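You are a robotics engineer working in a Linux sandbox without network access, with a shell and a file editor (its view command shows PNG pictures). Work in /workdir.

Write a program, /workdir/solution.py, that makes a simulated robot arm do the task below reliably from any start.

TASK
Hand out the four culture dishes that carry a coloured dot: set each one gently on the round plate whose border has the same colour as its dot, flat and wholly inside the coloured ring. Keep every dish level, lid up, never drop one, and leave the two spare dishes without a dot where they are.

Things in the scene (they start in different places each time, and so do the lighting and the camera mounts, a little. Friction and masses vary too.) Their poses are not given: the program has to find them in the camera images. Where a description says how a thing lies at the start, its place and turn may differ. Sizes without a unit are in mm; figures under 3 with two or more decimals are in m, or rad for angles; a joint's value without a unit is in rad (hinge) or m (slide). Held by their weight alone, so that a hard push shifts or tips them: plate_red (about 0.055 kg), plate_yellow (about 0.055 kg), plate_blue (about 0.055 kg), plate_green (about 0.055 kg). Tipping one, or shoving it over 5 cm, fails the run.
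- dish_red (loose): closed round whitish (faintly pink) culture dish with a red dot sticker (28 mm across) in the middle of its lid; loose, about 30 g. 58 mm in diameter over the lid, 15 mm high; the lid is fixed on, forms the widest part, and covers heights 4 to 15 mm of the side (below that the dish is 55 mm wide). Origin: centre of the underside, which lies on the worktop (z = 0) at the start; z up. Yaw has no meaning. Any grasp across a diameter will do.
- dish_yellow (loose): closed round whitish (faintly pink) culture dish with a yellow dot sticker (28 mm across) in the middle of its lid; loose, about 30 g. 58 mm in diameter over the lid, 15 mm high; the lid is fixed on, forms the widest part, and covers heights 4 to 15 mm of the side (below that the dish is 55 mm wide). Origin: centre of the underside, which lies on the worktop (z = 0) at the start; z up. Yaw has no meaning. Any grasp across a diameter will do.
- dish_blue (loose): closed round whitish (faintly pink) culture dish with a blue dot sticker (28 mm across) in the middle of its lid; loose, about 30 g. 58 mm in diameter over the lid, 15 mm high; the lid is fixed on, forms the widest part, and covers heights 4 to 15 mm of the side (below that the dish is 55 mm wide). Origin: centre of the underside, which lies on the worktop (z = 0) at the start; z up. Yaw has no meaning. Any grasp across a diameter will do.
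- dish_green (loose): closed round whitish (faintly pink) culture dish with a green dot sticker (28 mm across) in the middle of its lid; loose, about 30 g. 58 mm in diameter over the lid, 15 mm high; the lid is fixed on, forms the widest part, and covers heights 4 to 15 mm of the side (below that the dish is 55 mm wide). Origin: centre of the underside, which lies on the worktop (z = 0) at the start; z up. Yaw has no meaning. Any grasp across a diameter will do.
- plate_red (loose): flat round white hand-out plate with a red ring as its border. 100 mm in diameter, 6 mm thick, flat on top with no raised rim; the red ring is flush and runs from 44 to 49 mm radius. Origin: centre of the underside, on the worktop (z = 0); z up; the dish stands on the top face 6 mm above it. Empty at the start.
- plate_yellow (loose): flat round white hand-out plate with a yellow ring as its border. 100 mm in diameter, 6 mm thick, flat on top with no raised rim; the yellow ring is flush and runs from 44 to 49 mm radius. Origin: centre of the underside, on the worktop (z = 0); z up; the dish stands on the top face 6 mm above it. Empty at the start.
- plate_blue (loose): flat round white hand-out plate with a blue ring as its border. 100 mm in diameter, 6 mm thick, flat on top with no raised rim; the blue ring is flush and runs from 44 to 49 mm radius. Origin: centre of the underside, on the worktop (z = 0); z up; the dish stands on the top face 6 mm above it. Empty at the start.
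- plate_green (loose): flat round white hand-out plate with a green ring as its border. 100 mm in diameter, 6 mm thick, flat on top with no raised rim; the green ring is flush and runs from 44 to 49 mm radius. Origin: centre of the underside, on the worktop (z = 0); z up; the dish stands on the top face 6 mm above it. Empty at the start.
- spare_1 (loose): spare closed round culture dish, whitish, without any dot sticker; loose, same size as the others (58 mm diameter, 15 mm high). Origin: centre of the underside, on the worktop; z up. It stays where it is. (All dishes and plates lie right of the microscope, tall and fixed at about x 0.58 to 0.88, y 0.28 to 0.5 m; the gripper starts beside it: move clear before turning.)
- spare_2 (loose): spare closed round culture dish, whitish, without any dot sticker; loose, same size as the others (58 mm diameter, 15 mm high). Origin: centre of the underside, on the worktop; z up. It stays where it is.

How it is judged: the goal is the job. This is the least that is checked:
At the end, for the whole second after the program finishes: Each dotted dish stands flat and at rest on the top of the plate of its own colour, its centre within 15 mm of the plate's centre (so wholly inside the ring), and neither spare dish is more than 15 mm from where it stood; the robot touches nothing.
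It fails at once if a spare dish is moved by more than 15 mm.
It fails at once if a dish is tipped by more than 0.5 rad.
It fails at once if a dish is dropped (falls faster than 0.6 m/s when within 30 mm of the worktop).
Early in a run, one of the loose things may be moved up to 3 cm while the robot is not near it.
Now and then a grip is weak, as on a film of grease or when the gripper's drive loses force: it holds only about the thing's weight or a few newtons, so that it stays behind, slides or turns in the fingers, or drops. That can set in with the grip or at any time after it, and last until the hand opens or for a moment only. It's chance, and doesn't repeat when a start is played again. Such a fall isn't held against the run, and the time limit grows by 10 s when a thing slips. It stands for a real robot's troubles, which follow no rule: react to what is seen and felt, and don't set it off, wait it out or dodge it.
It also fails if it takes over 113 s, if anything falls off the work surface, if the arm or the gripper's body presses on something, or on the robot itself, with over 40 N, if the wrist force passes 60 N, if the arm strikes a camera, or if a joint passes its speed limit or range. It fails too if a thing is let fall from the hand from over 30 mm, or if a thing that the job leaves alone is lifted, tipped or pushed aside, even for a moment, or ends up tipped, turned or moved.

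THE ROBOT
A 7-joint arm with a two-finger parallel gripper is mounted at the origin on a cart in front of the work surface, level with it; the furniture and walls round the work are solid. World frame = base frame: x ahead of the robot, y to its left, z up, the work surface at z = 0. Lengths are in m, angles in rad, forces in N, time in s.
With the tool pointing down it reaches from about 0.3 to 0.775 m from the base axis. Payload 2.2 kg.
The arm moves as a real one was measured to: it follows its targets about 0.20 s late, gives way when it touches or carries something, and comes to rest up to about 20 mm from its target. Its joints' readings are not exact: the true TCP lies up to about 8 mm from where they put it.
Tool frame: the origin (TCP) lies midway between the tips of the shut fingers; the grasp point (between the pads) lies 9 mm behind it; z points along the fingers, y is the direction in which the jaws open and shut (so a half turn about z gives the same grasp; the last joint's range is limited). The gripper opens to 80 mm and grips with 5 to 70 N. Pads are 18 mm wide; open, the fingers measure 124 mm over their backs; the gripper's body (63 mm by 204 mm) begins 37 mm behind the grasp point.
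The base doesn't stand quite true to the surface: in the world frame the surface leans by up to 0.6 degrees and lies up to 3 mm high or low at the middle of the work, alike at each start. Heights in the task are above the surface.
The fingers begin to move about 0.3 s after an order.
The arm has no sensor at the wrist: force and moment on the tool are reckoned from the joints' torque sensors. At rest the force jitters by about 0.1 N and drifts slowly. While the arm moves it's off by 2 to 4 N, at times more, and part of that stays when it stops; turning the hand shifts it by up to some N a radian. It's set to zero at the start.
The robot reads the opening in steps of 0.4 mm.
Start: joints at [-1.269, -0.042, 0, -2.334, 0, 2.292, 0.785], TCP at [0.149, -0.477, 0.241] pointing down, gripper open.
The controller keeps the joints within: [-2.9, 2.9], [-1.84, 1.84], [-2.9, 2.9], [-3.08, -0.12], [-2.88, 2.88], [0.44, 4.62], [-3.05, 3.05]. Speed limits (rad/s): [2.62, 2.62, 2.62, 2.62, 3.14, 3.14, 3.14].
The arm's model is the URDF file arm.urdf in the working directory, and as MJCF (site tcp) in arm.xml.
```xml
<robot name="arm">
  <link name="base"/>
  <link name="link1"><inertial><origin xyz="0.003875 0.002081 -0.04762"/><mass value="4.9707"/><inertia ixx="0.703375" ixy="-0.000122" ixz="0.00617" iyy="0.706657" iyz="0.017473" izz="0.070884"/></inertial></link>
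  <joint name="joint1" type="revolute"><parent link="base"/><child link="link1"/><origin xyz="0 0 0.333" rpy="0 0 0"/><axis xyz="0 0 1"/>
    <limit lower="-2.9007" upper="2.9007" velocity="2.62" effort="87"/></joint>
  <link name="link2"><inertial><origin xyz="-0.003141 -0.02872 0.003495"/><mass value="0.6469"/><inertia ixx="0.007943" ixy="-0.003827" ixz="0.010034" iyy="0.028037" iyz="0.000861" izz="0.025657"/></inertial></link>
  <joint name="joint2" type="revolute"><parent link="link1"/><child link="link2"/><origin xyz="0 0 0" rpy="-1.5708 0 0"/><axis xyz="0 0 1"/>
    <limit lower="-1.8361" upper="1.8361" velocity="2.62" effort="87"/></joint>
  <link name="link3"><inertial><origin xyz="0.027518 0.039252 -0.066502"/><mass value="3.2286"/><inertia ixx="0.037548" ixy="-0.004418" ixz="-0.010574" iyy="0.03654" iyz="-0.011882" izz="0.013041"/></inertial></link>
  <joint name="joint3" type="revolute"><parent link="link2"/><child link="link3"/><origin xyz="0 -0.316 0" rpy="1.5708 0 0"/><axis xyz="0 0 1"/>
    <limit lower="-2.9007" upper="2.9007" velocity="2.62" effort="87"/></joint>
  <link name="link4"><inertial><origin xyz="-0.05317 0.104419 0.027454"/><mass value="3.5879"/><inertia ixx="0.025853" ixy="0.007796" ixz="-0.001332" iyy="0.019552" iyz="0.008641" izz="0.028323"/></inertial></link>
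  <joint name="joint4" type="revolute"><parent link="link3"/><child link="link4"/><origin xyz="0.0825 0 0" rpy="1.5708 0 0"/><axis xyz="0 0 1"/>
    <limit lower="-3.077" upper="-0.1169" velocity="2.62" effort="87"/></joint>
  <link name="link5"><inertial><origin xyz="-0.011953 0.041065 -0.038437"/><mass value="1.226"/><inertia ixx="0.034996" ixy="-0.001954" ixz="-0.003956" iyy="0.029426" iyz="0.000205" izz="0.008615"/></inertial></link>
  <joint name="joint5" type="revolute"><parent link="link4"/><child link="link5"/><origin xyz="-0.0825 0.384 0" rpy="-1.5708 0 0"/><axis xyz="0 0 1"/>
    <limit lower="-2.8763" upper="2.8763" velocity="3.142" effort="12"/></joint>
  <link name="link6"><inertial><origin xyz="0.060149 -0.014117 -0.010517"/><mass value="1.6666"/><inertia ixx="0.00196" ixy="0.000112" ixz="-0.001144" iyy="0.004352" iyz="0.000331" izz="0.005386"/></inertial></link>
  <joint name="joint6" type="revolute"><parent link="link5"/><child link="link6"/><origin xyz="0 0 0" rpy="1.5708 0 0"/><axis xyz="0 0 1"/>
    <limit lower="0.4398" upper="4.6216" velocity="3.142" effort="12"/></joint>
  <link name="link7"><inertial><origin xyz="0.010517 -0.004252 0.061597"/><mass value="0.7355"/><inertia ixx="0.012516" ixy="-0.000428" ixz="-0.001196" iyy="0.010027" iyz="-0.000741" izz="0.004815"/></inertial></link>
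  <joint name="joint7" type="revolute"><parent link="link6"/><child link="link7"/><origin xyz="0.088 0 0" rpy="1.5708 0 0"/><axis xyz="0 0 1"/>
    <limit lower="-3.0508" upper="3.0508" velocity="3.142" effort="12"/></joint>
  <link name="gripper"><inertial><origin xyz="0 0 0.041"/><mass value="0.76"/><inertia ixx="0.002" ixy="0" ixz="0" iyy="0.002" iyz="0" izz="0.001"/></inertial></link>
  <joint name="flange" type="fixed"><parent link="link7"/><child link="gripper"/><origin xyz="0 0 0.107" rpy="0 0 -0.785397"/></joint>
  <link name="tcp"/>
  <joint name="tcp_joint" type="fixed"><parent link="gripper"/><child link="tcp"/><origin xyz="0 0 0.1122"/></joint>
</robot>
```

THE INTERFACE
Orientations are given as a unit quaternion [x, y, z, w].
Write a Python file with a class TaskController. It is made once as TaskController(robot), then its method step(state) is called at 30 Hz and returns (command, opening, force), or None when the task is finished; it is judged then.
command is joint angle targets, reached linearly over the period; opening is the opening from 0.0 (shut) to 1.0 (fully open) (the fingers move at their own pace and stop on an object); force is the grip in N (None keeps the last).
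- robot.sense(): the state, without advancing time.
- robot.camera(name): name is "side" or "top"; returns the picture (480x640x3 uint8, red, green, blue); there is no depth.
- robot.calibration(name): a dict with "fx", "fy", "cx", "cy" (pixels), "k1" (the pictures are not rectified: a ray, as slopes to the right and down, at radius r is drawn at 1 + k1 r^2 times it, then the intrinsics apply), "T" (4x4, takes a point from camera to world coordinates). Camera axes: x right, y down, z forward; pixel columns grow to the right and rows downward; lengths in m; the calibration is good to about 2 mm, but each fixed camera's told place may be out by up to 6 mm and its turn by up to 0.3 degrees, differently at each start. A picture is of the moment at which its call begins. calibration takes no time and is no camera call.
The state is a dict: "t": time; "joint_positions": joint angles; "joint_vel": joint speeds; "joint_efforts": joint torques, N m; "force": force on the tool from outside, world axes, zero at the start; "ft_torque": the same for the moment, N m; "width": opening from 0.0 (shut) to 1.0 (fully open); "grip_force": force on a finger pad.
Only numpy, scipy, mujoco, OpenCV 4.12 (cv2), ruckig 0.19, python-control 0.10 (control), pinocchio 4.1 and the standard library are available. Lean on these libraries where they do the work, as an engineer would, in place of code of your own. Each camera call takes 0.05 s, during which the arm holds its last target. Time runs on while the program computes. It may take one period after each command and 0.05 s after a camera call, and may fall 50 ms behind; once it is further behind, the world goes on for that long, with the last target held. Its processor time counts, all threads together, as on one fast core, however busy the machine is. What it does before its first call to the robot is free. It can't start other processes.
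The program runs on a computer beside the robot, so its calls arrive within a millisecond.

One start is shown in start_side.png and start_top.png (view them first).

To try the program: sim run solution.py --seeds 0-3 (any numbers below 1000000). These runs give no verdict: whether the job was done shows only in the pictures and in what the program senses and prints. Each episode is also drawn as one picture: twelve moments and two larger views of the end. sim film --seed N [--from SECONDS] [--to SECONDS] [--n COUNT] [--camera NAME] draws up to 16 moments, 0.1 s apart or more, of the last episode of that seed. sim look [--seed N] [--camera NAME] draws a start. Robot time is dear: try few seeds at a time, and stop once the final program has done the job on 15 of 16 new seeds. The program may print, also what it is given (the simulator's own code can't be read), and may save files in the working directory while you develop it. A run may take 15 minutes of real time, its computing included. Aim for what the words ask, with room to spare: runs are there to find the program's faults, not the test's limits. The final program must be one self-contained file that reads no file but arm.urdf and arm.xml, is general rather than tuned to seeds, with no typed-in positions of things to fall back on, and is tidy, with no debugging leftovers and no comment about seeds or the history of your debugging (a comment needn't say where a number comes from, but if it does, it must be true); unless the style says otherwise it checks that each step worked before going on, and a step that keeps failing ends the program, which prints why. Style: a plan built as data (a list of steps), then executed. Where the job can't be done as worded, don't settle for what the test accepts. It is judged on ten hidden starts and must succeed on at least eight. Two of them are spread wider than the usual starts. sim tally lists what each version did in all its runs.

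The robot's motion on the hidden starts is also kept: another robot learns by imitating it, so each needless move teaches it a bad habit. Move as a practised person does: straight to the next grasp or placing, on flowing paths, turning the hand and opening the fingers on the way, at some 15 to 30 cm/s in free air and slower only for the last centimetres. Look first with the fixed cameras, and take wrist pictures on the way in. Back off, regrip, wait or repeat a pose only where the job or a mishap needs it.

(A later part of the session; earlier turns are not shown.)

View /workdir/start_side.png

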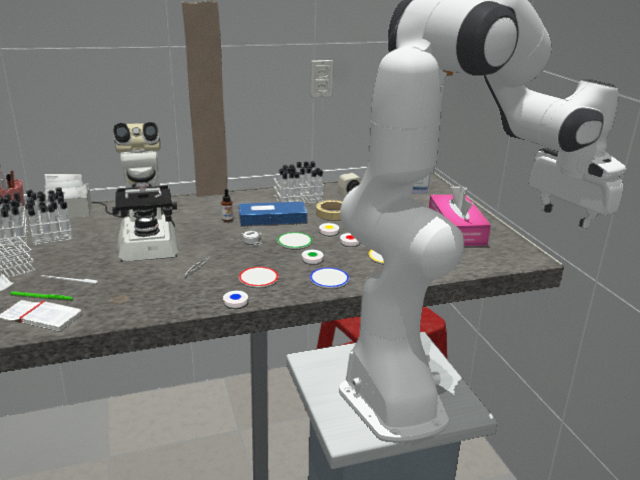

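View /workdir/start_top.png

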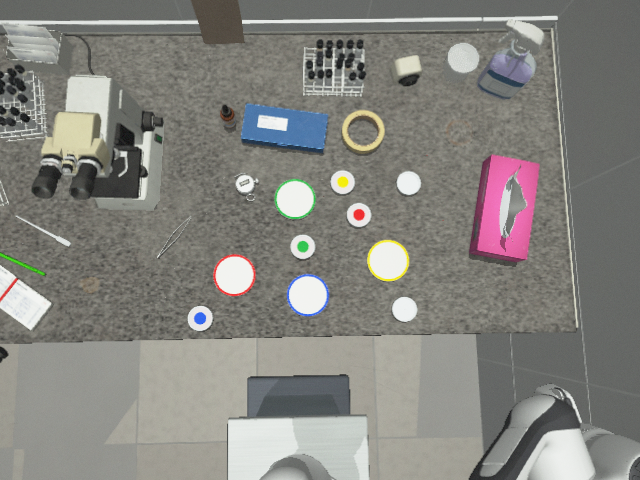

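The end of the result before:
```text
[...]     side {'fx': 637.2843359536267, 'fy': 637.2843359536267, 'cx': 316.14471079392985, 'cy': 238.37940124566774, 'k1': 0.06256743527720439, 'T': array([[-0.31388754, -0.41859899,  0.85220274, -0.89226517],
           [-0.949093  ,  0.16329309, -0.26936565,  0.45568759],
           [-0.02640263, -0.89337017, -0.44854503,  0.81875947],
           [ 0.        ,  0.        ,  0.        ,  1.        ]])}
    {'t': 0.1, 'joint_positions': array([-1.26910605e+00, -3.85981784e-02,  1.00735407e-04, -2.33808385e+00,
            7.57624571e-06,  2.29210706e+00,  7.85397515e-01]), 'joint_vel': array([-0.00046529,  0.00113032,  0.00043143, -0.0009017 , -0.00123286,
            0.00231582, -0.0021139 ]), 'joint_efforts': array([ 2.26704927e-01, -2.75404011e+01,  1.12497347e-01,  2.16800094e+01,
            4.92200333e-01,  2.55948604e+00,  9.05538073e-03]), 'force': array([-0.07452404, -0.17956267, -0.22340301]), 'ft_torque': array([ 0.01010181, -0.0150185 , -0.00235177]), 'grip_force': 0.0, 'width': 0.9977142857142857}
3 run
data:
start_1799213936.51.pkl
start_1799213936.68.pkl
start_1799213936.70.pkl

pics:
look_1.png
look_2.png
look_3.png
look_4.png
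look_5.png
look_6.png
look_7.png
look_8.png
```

```bash
cd /workdir; cat > probe1.py <<'E'
import numpy as np, pickle, time, mujoco
from scipy.spatial.transform import Rotation as Ro
m=mujoco.MjModel.from_xml_path('arm.xml'); d=mujoco.MjData(m)
def fk(q):
    d.qpos[:]=q; mujoco.mj_kinematics(m,d); mujoco.mj_comPos(m,d)
    return d.site_xpos[0].copy(), d.site_xmat[0].reshape(3,3).copy()
def ik(p,yaw,q):
    q=q.copy(); c,s=np.cos(yaw),np.sin(yaw); R=np.array([[c,s,0],[s,-c,0],[0,0,-1.]])
    for _ in range(20):
        P,M=fk(q); e=np.r_[p-P,Ro.from_matrix(R@M.T).as_rotvec()]
        if np.abs(e).max()<1e-6: break
        J=np.zeros((6,7)); mujoco.mj_jacSite(m,d,J[:3],J[3:],0)
        i=[0,1,3,4,5,6]; q[i]+=np.linalg.solve(J[:,i],e)
    return q
class TaskController:
    def __init__(s, robot):
        s.r=robot; s.log=[]; s.pics=[]; s.cal={n:robot.calibration(n) for n in ('top','side')}
        s.g=s.run()
    def snap(s):
        for n in ('top','side'):
            st=s.r.sense(); s.pics.append((n,st,s.r.camera(n)))
    def run(s):
        q=s.st['joint_positions'].copy(); q[2]=0
        P,M=fk(q); x=np.r_[P,np.arctan2(M[1,0],M[0,0])]; print(x)
        s.snap()
        for w,T in [([.42,-.25,.15,-.5],2.2),([.48,-.2,.06,0],1.2),([.5,0,.06,0],1.4),([.5,0,.06,1.2],1.2),([.62,.1,.06,.6],1.3),([.4,.15,.06,-.5],1.6),([.4,.15,.04,-.5],.7)]:
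            w=np.array(w); n=int(T*30)
            for k in range(1,n+1):
                u=k/n; u=u**3*(10-15*u+6*u*u); y=x+(w-x)*u
                q=ik(y[:3],y[3],q); s.x=y; yield q
            x=w
            for k in range(24): yield q
            s.snap()
    def step(s,st):
        s.st=st
        q=next(s.g,None)
        if q is None:
            pickle.dump((s.cal,s.log,s.pics),open(f'/workdir/data/p1_{time.time():.0f}.pkl','wb')); return None
        s.log.append((st,q.copy(),s.x.copy()))
        return q,1.0,None
E
sim run probe1.py --seeds 0; ls data pics
```

```text
seed 0: ran (17.3 s)
  peaks (forces smoothed over 0.04 s; joint_speed as a share of its limit): {'wrist_N': 1.08, 'joint_speed': 0.56}
  printed:
    [ 0.1479885  -0.47554312  0.23794674 -1.26911595]
seed 0 drawn, picture: /workdir/pics/film_4_0.png
1 run
data:
p1_1799214007.pkl
start_1799213936.51.pkl
start_1799213936.68.pkl
start_1799213936.70.pkl

pics:
film_4_0.png
look_1.png
look_2.png
look_3.png
look_4.png
look_5.png
look_6.png
look_7.png
look_8.png
```

```bash
cd /workdir; cat > an1.py <<'E'
import pickle,glob,cv2,numpy as np
from probe1 import fk
import matplotlib
E
python -c "import matplotlib" ; cat > an1.py <<'E'
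import pickle,glob,cv2,numpy as np
from probe1 import fk
np.set_printoptions(precision=4,suppress=True,linewidth=200)
cal,log,pics=pickle.load(open(sorted(glob.glob('data/p1_*'))[-1],'rb'))
def proj(c,P):
    T=c['T'];p=(np.atleast_2d(P)-T[:3,3])@T[:3,:3];s=p[:,:2]/p[:,2:];s=s*(1+c['k1']*(s**2).sum(1,keepdims=True));return s*[c['fx'],c['fy']]+[c['cx'],c['cy']]
out={'top':[],'side':[]}
for n,st,im in pics:
    P,M=fk(st['joint_positions']); u=proj(cal[n],P-M[:,2]*.04)[0]
    k=4;w=60
    A=np.array([[k,0,k*(w-u[0])],[0,k,k*(w-u[1])]])
    c=cv2.warpAffine(im[...,::-1],A,(2*w*k,2*w*k),flags=cv2.INTER_CUBIC)
    for o in ([0,0,0],[0,.04,0],[0,-.04,0],[0,.102,-.046],[0,-.102,-.046]):
        v=proj(cal[n],P+M@o)[0]; v=A@np.r_[v,1]; cv2.circle(c,tuple(int(round(a)) for a in v),2,(0,0,255),-1)
    out[n].append(c)
for n in out: cv2.imwrite(f'm_{n}.png',np.vstack([np.hstack(out[n][:4]),np.hstack(out[n][4:])]))
for i,(st,q,x) in enumerate(log):
    if i%4==0:
        P,M=fk(st['joint_positions']); print(f"{st['t']:.2f}",x[:3],(P-x[:3])*1e3,(st['joint_positions']-q)*1e3,st['force'].round(1))
E
python an1.py | sed 's/  */ /g'
```

View /workdir/m_top.png

View /workdir/m_side.png

View /workdir/pics/film_4_0.png

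```text
0.00 [ 0.148 -0.4755 0.2379] [0.0422 0.0083 0.003 ] [ -0.0243 3.5126 0.1091 6.1315 0.0098 -10.0252 -0.0047] [0. 0. 0.]
0.23 [ 0.149 -0.4747 0.2376] [-1.0971 -0.561 0.0097] [ -2.545 4.4275 0.1027 7.4447 0.0151 -11.1814 0.4219] [-0.9 -1. -0.9]
0.37 [ 0.1536 -0.4709 0.2361] [-6.1295 -2.5976 -0.3605] [-13.4739 8.1736 0.1006 11.9427 -0.0008 -16.2203 2.2226] [-0.9 -0.5 -0.2]
0.50 [ 0.1631 -0.463 0.2331] [-14.8024 -8.5377 1.0641] [-34.0952 15.4911 0.1043 25.903 0.0116 -26.7887 5.7297] [-0.7 -0.9 -0.6]
0.63 [ 0.1784 -0.4504 0.2281] [-24.1471 -16.6059 3.2928] [-58.2229 25.271 0.1039 45.6251 0.0062 -42.3081 10.4795] [-1.3 -0.2 0.1]
0.77 [ 0.1991 -0.4332 0.2214] [-32.2937 -25.6469 5.0697] [-82.398 34.8039 0.2599 63.3797 0.0109 -54.2136 15.3643] [-2.5 0.4 1.3]
0.90 [ 0.2246 -0.4121 0.2132] [-38.7107 -33.8543 5.9933] [-105.2436 40.142 1.1702 73.6591 0.0121 -62.101 19.1409] [-1.4 -0.1 -0.2]
1.03 [ 0.2534 -0.3882 0.2039] [-43.2476 -39.6838 6.8507] [-124.591 36.2286 2.8354 72.7522 0.0075 -66.9867 20.9242] [-2.6 -0. 0.2]
1.17 [ 0.284 -0.3628 0.194 ] [-45.8001 -42.4279 7.9794] [-137.2846 22.238 4.5809 60.4327 0.0093 -68.8371 21.4273] [-2.8 0.2 -0.2]
1.30 [ 0.3146 -0.3374 0.1841] [-46.5951 -41.6711 9.5895] [-140.938 -0.5428 5.9827 38.31 0.0144 -67.5999 21.7015] [-3.1 0.2 -0.3]
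1.43 [ 0.3434 -0.3135 0.1748] [-45.8975 -37.5422 12.1751] [-134.6274 -29.6158 6.8712 10.1544 0.0157 -64.086 22.7233] [-3.4 -0.2 0. ]
1.57 [ 0.3689 -0.2924 0.1665] [-43.0335 -31.6227 13.6122] [-119.5724 -51.6613 7.306 -14.3371 0.015 -57.292 25.0652] [-4.4 0.4 -0.7]
1.70 [ 0.3896 -0.2752 0.1598] [-38.448 -24.1594 12.1131] [-98.3453 -60.5807 7.4057 -32.7535 0.0007 -45.1227 28.4168] [-4.2 -0.7 -0.1]
1.83 [ 0.4049 -0.2625 0.1549] [-33.3573 -14.9332 8.167 ] [-73.6593 -59.6744 7.3993 -46.5271 0.0114 -30.1744 31.0834] [-4.7 0.6 -0.7]
1.97 [ 0.4144 -0.2546 0.1518] [-26.11 -6.7612 4.6196] [-49.04 -49.6435 7.4026 -46.3953 0.0109 -20.5914 30.4983] [-3.9 0.5 -0.7]
2.10 [ 0.4189 -0.2509 0.1503] [-18.0224 -0.2765 1.5952] [-27.6492 -34.7176 7.3975 -37.0432 0.0091 -15.4533 27.5178] [-5. -0.6 -1.1]
2.23 [ 0.42 -0.25 0.15] [-11.3661 4.1411 -0.9771] [-12.3512 -20.275 7.4063 -26.0525 0.0078 -12.848 23.679 ] [-5.8 -0.1 -0.7]
2.37 [ 0.42 -0.25 0.15] [-8.0613 5.6008 -2.4729] [ -6.2044 -11.4477 7.4078 -18.8062 0.0118 -12.1578 20.1737] [-4.9 -1.4 -2. ]
2.50 [ 0.42 -0.25 0.15] [-7.253 5.2679 -2.8445] [ -5.9438 -8.4655 7.4039 -15.9275 0.0093 -12.1534 17.5713] [-4.9 -0.9 -1.5]
2.63 [ 0.42 -0.25 0.15] [-7.0219 5.127 -2.731 ] [ -5.9521 -8.207 7.4046 -15.2816 0.0135 -12.1504 16.6395] [-4.3 -0.7 -0.8]
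2.77 [ 0.42 -0.25 0.15] [-6.9613 5.0952 -2.6802] [ -5.9428 -8.2053 7.4028 -15.1404 0.0141 -12.1543 16.3549] [-4.4 -0.6 -1. ]
2.90 [ 0.42 -0.25 0.15] [-6.9636 5.0993 -2.6824] [ -5.9465 -8.206 7.4115 -15.1457 0.0121 -12.1616 16.2581] [-4.4 -0.9 -0.8]
3.03 [ 0.42 -0.25 0.15] [-6.961 5.0969 -2.6837] [ -5.9393 -8.1962 7.4023 -15.1382 0.0174 -12.1544 16.2322] [-4.2 -0.8 -1. ]
3.27 [ 0.4203 -0.2497 0.1495] [-7.2664 4.8418 -2.2234] [ -6.7111 -9.5651 7.4064 -15.4489 0.0139 -13.2074 17.993 ] [-4. -0.7 -0.8]
3.40 [ 0.4232 -0.2473 0.1452] [-10.191 2.4097 2.1362] [-14.0174 -22.619 7.3995 -18.5446 0.0144 -23.2002 34.1241] [-4.6 -0.7 -0.6]
3.53 [ 0.4302 -0.2415 0.1347] [-16.6388 -3.0468 11.668 ] [-30.1367 -51.8689 7.4051 -27.0263 0.0143 -43.1107 65.0029] [-5.7 0.3 -0.4]
3.67 [ 0.4408 -0.2327 0.1188] [-23.8625 -8.6322 22.7646] [-46.6654 -87.8221 7.4009 -41.4998 0.0112 -62.2101 99.5793] [-6.3 -0.7 1.1]
3.80 [ 0.4531 -0.2224 0.1003] [-28.8988 -11.5235 30.7402] [ -55.4279 -116.0382 7.4064 -58.4036 0.0083 -71.4906 126.058 ] [-5.9 -1.9 0.8]
3.93 [ 0.4648 -0.2126 0.0827] [-30.1511 -10.9825 32.6228] [ -54.0057 -125.1534 7.408 -70.6696 0.0193 -67.8845 134.8072] [-6.9 -1. 0. ]
4.07 [ 0.4738 -0.2052 0.0693] [-27.3562 -7.485 27.7547] [ -43.9343 -111.134 7.4087 -71.4872 0.0071 -54.2971 121.8289] [-6.3 -1.8 -0.1]
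4.20 [ 0.4787 -0.2011 0.0619] [-21.4321 -2.2249 17.6971] [-28.8733 -78.4779 7.401 -58.9455 0.0191 -36.5404 90.9353] [-6. -1.6 0.4]
4.33 [ 0.48 -0.2 0.06] [-14.5526 2.8291 6.2374] [-14.2027 -39.9331 7.4025 -38.7983 0.0145 -20.7078 54.4956] [-6.9 -2.1 -1. ]
4.47 [ 0.48 -0.2 0.06] [-9.8647 5.0512 -1.1058] [ -6.6476 -13.9432 7.4052 -22.4962 0.015 -12.7925 30.6414] [-5.9 -2.6 0.6]
4.60 [ 0.48 -0.2 0.06] [-7.8748 4.6134 -2.9839] [ -5.9529 -5.2831 7.3992 -14.6793 0.0156 -11.9545 20.8002] [-7. -2.3 -0.1]
4.73 [ 0.48 -0.2 0.06] [-6.8082 4.1642 -2.4641] [ -5.9578 -4.8219 7.396 -12.2876 0.0201 -11.9583 17.4763] [-7.2 -2.3 -0. ]
4.87 [ 0.48 -0.2 0.06] [-6.4489 4.0239 -2.2409] [ -5.9486 -4.8101 7.4035 -11.5653 0.015 -11.9539 16.4307] [-7.4 -2.7 -0.7]
5.00 [ 0.48 -0.2 0.06] [-6.4323 4.008 -2.2252] [ -5.9595 -4.8182 7.3988 -11.5282 0.0171 -11.957 16.1134] [-7.5 -2.3 -1. ]
5.13 [ 0.48 -0.2 0.06] [-6.4417 4.017 -2.2344] [ -5.9568 -4.8116 7.4046 -11.5444 0.0138 -11.9645 16.0127] [-7.5 -2.7 -0.8]
5.37 [ 0.4801 -0.1993 0.06 ] [-6.5043 3.3657 -2.2334] [ -7.1568 -4.4484 7.4021 -10.8766 0.0164 -12.2595 14.7584] [-7.4 -2.7 -0.5]
5.50 [ 0.4807 -0.1929 0.06 ] [-7.1532 -3.0905 -2.2331] [-19.1352 -0.9412 7.3897 -4.4376 0.0225 -15.1898 2.7835] [-7.5 -2.8 -0.6]
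5.63 [ 0.4823 -0.1767 0.06 ] [ -8.3449 -18.252 -2.2314] [-47.3979 7.2123 7.3958 10.5294 0.0191 -22.0033 -27.6499] [-7.7 -2.7 -0.8]
5.77 [ 0.4849 -0.1507 0.06 ] [ -8.2586 -37.3903 -2.2733] [-82.8803 18.3113 7.3994 30.738 0.0178 -31.2367 -75.5039] [-7.9 -3.6 -0.4]
5.90 [ 0.4882 -0.1177 0.06 ] [ -6.9714 -52.7875 -3.4742] [-112.2488 28.8062 7.3913 45.5566 0.0146 -37.7039 -112.6641] [-8.4 -5.5 0.3]
6.03 [ 0.4918 -0.0823 0.06 ] [ -5.1803 -59.237 -6.0931] [-125.6443 35.5759 7.4041 47.25 0.0193 -34.5531 -130.1753] [-5.7 -3.7 -0.7]
6.17 [ 0.4951 -0.0493 0.06 ] [ -3.3583 -56.1069 -8.6794] [-120.3221 37.5192 7.3899 39.9444 0.02 -26.8359 -128.1066] [-5.2 -3.7 0. ]
6.30 [ 0.4977 -0.0233 0.06 ] [ -1.9826 -45.0933 -9.8312] [ -98.7547 34.8013 7.3991 30.0034 0.019 -20.2528 -108.9673] [-7.4 -2.5 -0.6]
6.43 [ 0.4993 -0.0071 0.06 ] [ -1.0041 -29.1887 -9.5545] [-66.9028 30.4777 7.3966 23.123 0.0183 -17.3865 -78.4402] [-5.6 -2.5 -1.1]
6.57 [ 0.4999 -0.0007 0.06 ] [ -0.2185 -12.6686 -8.9197] [-33.7624 27.9815 7.3956 20.9034 0.0212 -16.4661 -45.4248] [-6.8 -2.2 -0.9]
6.70 [0.5 0. 0.06] [ 0.0331 -1.3164 -8.6571] [-11.0561 27.3226 7.4039 20.6622 0.0196 -16.3686 -21.6939] [-5.6 -1.6 -1. ]
6.83 [0.5 0. 0.06] [ 0.0518 1.2296 -8.6362] [ -5.9426 27.2907 7.385 20.6758 0.0192 -16.359 -14.5883] [-7.7 -2.9 -1.3]
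6.97 [0.5 0. 0.06] [ 0.0503 0.6406 -8.6393] [ -5.9386 27.2922 6.346 20.6726 0.0229 -16.357 -14.3398] [-7.6 -2.7 -0.4]
7.10 [0.5 0. 0.06] [ 0.0504 0.446 -8.6368] [ -5.9399 27.2851 6.0052 20.6734 0.0213 -16.3672 -14.329 ] [-7.7 -2.5 -0.8]
7.23 [0.5 0. 0.06] [ 0.0477 0.4536 -8.641 ] [ -5.9402 27.2931 6.0187 20.6728 0.0158 -16.368 -14.251 ] [-7.5 -2.3 -0.8]
7.37 [0.5 0. 0.06] [ 0.0432 0.4478 -8.643 ] [ -5.9439 27.2919 6.0118 20.6647 0.0217 -16.3697 -14.2301] [-7.5 -2.4 -0.9]
7.50 [0.5 0. 0.06] [ 0.0501 0.4486 -8.6388] [ -5.9376 27.2905 6.0077 20.6756 0.0238 -16.3671 -13.9633] [-7.3 -2.7 -0.9]
7.73 [0.5 0. 0.06] [ 0.0485 0.4456 -8.6416] [ -5.9434 27.2964 6.0074 20.6768 0.0211 -16.3701 11.61 ] [-7.2 -2.4 -1. ]
7.87 [0.5 0. 0.06] [ 0.0497 0.4438 -8.6405] [ -5.9476 27.2943 6.0081 20.675 0.0195 -16.3627 109.4408] [-7. -2.3 -0.9]
8.00 [0.5 0. 0.06] [ 0.0549 0.4453 -8.6348] [ -5.9444 27.2861 6.008 20.6806 0.0135 -16.3638 244.5915] [-7.1 -2.8 0.1]
8.13 [0.5 0. 0.06] [ 0.0515 0.4495 -8.6369] [ -5.943 27.2862 6.0141 20.6724 0.0166 -16.3585 357.0117] [-7.1 -4.1 -0.6]
8.27 [0.5 0. 0.06] [ 0.0502 0.452 -8.6404] [ -5.9341 27.2947 6.0106 20.6765 0.0161 -16.3637 413.3175] [-7.7 -4.5 -0.6]
8.40 [0.5 0. 0.06] [ 0.0444 0.4535 -8.6441] [ -5.9409 27.2967 6.0192 20.6685 0.014 -16.3676 396.5313] [-7.8 -5.3 -0.4]
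8.53 [0.5 0. 0.06] [ 0.0493 0.4408 -8.6379] [ -5.9465 27.287 6.0018 20.6737 0.0175 -16.3707 312.0866] [-5.9 -5.4 -1.1]
8.67 [0.5 0. 0.06] [ 0.0435 0.449 -8.6444] [ -5.9316 27.2951 6.0031 20.6631 0.0158 -16.3603 189.8249] [-7.2 -7.6 -1.5]
8.80 [0.5 0. 0.06] [ 0.0478 0.4459 -8.6401] [ -5.9441 27.2906 6.0087 20.6713 0.021 -16.367 84.26 ] [-5.8 -8.3 -0.9]
8.93 [0.5 0. 0.06] [ 0.0482 0.4493 -8.64 ] [ -5.9379 27.2901 6.0091 20.6696 0.026 -16.3615 37.1485] [-6.5 -9.2 -0.6]
9.07 [0.5 0. 0.06] [ 0.0485 0.4471 -8.6404] [ -5.9465 27.2919 6.0127 20.6718 0.0233 -16.3633 22.0444] [ -7.2 -10.4 -0.6]
9.20 [0.5 0. 0.06] [ 0.0476 0.4436 -8.639 ] [ -5.9482 27.2867 6.0082 20.6684 0.017 -16.3656 17.3103] [-6.5 -9.8 -0.3]
9.33 [0.5 0. 0.06] [ 0.0452 0.4483 -8.6425] [ -5.9399 27.293 6.0092 20.6674 0.0175 -16.3659 15.8194] [-6.4 -9.4 0. ]
9.47 [0.5 0. 0.06] [ 0.0367 0.4467 -8.6464] [ -5.9463 27.2913 6.012 20.6537 0.0141 -16.3728 15.3551] [-6.3 -9.6 -0.3]
9.60 [0.5 0. 0.06] [ 0.0304 0.4302 -8.6388] [ -5.9795 27.2532 6.0122 20.6065 0.019 -16.3328 15.0802] [-6.4 -9.6 -0.2]
9.83 [0.5021 0.0017 0.06 ] [-2.0193 -1.2808 -8.6407] [ -9.381 23.416 6.0066 13.5808 0.0164 -13.1502 1.3912] [-6.3 -9.8 -0.2]
9.97 [0.5101 0.0084 0.06 ] [-10.0686 -7.962 -8.6442] [-22.4393 8.1557 6.0216 -14.3759 0.0142 -0.4661 -51.9344] [ -6.5 -10. -0.2]
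10.10 [0.5252 0.021 0.06 ] [-24.0097 -19.2335 -8.0057] [ -43.2732 -21.2264 6.0095 -66.2224 0.0154 24.0814 -138.8324] [-5.9 -8.9 0.9]
10.23 [0.5457 0.0381 0.06 ] [-36.4864 -29.3005 -3.781 ] [ -59.2242 -61.6498 6.0156 -127.2589 0.0215 58.8423 -210.2002] [-6.8 -9.4 -0.4]
10.37 [0.5686 0.0572 0.06 ] [-44.701 -34.0812 0.9086] [ -62.9093 -96.1558 6.0074 -174.9046 0.0191 82.507 -248.6593] [-7.7 -8.4 -0.9]
10.50 [0.5901 0.0751 0.06 ] [-46.7023 -33.075 3.6812] [ -56.1144 -112.3401 6.0135 -195.4167 0.0136 90.2692 -248.4395] [-7.7 -8.4 -0.2]
10.63 [0.6068 0.089 0.06 ] [-42.0591 -27.2567 4.3501] [ -43.3894 -107.5942 6.0099 -185.3017 0.0106 85.5862 -212.6204] [-6.2 -8.3 -1.2]
10.77 [0.6166 0.0971 0.06 ] [-32.2841 -18.2798 3.3335] [ -28.6853 -84.8239 6.0069 -147.4986 0.0105 69.9321 -151.9075] [-6.9 -6.3 -1.1]
10.90 [0.6199 0.0999 0.06 ] [-20.4991 -8.8526 1.2399] [-15.5538 -52.5977 6.0026 -95.2365 0.0146 48.7534 -85.0558] [-6.4 -5.8 -1.7]
11.03 [0.62 0.1 0.06] [-11.4608 -2.8722 -1.1607] [ -8.1129 -25.5373 6.0005 -53.1396 0.0012 32.5984 -38.9904] [-7.5 -5.5 -0.9]
11.17 [0.62 0.1 0.06] [-7.4324 -1.6424 -3.0348] [ -7.1375 -11.9919 5.9767 -34.1603 0.0002 26.1611 -22.5524] [-8. -6.4 -1.7]
11.30 [0.62 0.1 0.06] [-6.2064 -1.4403 -3.7514] [ -7.1233 -7.5227 5.9746 -28.1376 0.0131 24.014 -17.6739] [-9. -6. -1.]
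11.43 [0.62 0.1 0.06] [-5.8722 -1.3868 -3.6435] [ -7.1242 -6.9553 5.9775 -26.6566 0.0078 22.9677 -16.1329] [-8.4 -5.8 -1.3]
11.57 [0.62 0.1 0.06] [-5.7147 -1.3629 -3.4806] [ -7.1314 -6.9672 5.9836 -26.1317 0.0043 22.5082 -15.6524] [-8.2 -5.5 -1.3]
11.70 [0.62 0.1 0.06] [-5.7033 -1.3695 -3.4696] [ -7.1368 -6.9575 5.9758 -26.0643 0.0097 22.4165 -15.5015] [-8.1 -5.7 -1.2]
11.93 [0.6199 0.1 0.06 ] [-5.5619 -1.4015 -3.4758] [ -7.2198 -6.6234 5.9729 -25.4507 0.0082 22.0923 -16.282 ] [-7.6 -5.6 -1.2]
12.07 [0.6165 0.1008 0.06 ] [-2.1788 -2.1638 -3.4692] [ -9.2948 0.6767 5.9793 -11.8582 0.0174 15.8094 -34.9316] [-7.4 -5.9 -1.4]
12.20 [0.6058 0.1032 0.06 ] [ 8.4858 -4.5862 -3.4679] [-15.9824 23.3462 5.9777 30.2724 0.0053 -3.6441 -86.6683] [-7.7 -5.3 -1.1]
12.33 [0.5865 0.1076 0.06 ] [26.1006 -8.394 -4.6644] [ -27.3348 63.0134 5.9816 100.6999 0.0184 -37.6038 -161.6666] [-6.7 -5.9 1.5]
12.47 [0.5595 0.1138 0.06 ] [ 43.3856 -11.6802 -9.6106] [ -39.3556 110.6204 5.9772 175.5218 0.0094 -78.8665 -240.2248] [-5.1 -5.3 -0.1]
12.60 [0.5271 0.1211 0.06 ] [ 57.7728 -12.8726 -13.8298] [ -49.4349 146.2725 5.9771 226.9474 0.0142 -101.2251 -304.8815] [-5.4 -4.9 -0.5]
12.73 [0.4929 0.1289 0.06 ] [ 66.0084 -12.116 -15.7982] [ -56.4822 162.9161 5.9795 248.2621 0.0164 -108.8668 -343.4499] [-6.7 -3.9 -0.2]
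12.87 [0.4605 0.1362 0.06 ] [ 66.4591 -10.1219 -16.0334] [ -59.4963 161.5415 5.9758 241.1448 0.0132 -105.4102 -348.724 ] [-6.3 -3.4 -0.8]
13.00 [0.4335 0.1424 0.06 ] [ 59.146 -7.5287 -15.4126] [ -56.9985 146.0249 5.9823 210.94 0.0139 -92.8776 -318.5752] [-4.7 -1.2 0.6]
13.13 [0.4142 0.1468 0.06 ] [ 45.7635 -4.7974 -14.3512] [ -48.0182 120.8697 5.9826 165.5299 0.0181 -74.2937 -256.9643] [-5.7 -1.9 -1. ]
13.27 [0.4035 0.1492 0.06 ] [ 29.3507 -2.3487 -12.9393] [ -33.9362 90.822 5.9806 114.1309 0.0131 -53.6674 -175.6467] [-5.4 -1.9 -0.8]
13.40 [0.4001 0.15 0.06 ] [ 13.9433 -0.6474 -11.2564] [-19.3059 61.5799 5.9753 67.0687 0.025 -35.4184 -95.093 ] [-7.2 0.2 -0.8]
13.53 [0.4 0.15 0.06] [ 4.1649 -0.3061 -9.5433] [-10.8458 40.4422 5.9794 36.0799 0.0243 -24.2888 -42.7027] [-4.7 0.4 -1.3]
13.67 [0.4 0.15 0.06] [ 1.0115 -1.0511 -8.2176] [ -9.9031 30.4954 5.9835 24.0795 0.0336 -20.7668 -24.3845] [-4.2 -0.4 -1. ]
13.80 [0.4 0.15 0.06] [ 0.5432 -1.2251 -7.6512] [ -9.8945 27.7133 5.9821 21.5845 0.0266 -20.1669 -18.9502] [-3.2 -0.2 -1. ]
13.93 [0.4 0.15 0.06] [ 0.563 -1.2212 -7.612 ] [ -9.8949 27.5992 5.9759 21.4982 0.0217 -20.0009 -17.2503] [-4.2 0. -0.7]
14.07 [0.4 0.15 0.06] [ 0.5665 -1.2146 -7.6111] [ -9.8892 27.603 5.9813 21.4999 0.0273 -19.9751 -16.7163] [-4.4 0.3 -0.7]
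14.20 [0.4 0.15 0.06] [ 0.567 -1.2143 -7.6115] [ -9.8843 27.6043 5.9773 21.4961 0.0261 -19.9611 -16.5491] [-4.4 0.3 -0.6]
14.43 [0.4 0.15 0.0599] [ 0.5731 -1.2153 -7.4567] [ -9.8913 27.1117 5.9773 21.4249 0.0306 -20.3678 -16.4872] [-4.4 -0. -0.7]
14.57 [0.4 0.15 0.0571] [ 0.575 -1.2168 -4.7154] [ -9.8972 18.2389 5.9782 19.9804 0.0278 -27.7574 -16.4803] [-4.6 -0.1 -0.5]
14.70 [0.4 0.15 0.0509] [ 0.4617 -1.2531 1.3979] [ -9.8877 -1.979 5.9801 15.4734 0.0188 -42.409 -16.455 ] [-4.3 0.2 -1.1]
14.83 [0.4 0.15 0.0442] [-0.2978 -1.5388 7.4612] [ -9.8924 -23.5916 5.9737 7.238 0.0261 -52.9805 -16.4253] [-4. -0.9 -0.2]
14.97 [0.4 0.15 0.0405] [-1.3529 -1.9161 8.3612] [ -9.891 -28.916 5.9753 1.0891 0.023 -49.5294 -16.3916] [-4.9 -0.3 0.1]
15.10 [0.4 0.15 0.04] [-2.3681 -2.2681 3.8497] [ -9.8912 -16.0384 5.9766 0.4573 0.0294 -36.0992 -16.3762] [-5.1 0. 0.3]
15.23 [0.4 0.15 0.04] [-3.4518 -2.6463 -0.0992] [ -9.8872 -4.8301 5.9814 0.4456 0.0234 -26.495 -16.3865] [-4. -0.7 0. ]
15.37 [0.4 0.15 0.04] [-3.8114 -2.7744 -1.3767] [ -9.887 -1.198 5.9794 0.4497 0.0251 -23.4057 -16.3895] [-4.5 -1. -0.7]
15.50 [0.4 0.15 0.04] [-3.7231 -2.7396 -1.355 ] [ -9.8882 -1.1531 5.9845 0.4488 0.0268 -22.9142 -16.3805] [-4.8 -1.2 -0.5]
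15.63 [0.4 0.15 0.04] [-3.6968 -2.7386 -1.3445] [ -9.8908 -1.1578 5.9702 0.4398 0.0302 -22.784 -16.3827] [-4.5 -1.3 -0.7]
15.77 [0.4 0.15 0.04] [-3.7009 -2.7399 -1.3514] [ -9.8959 -1.1417 5.9753 0.433 0.0346 -22.7643 -16.3833] [-4.4 -1.2 -0.6]
```

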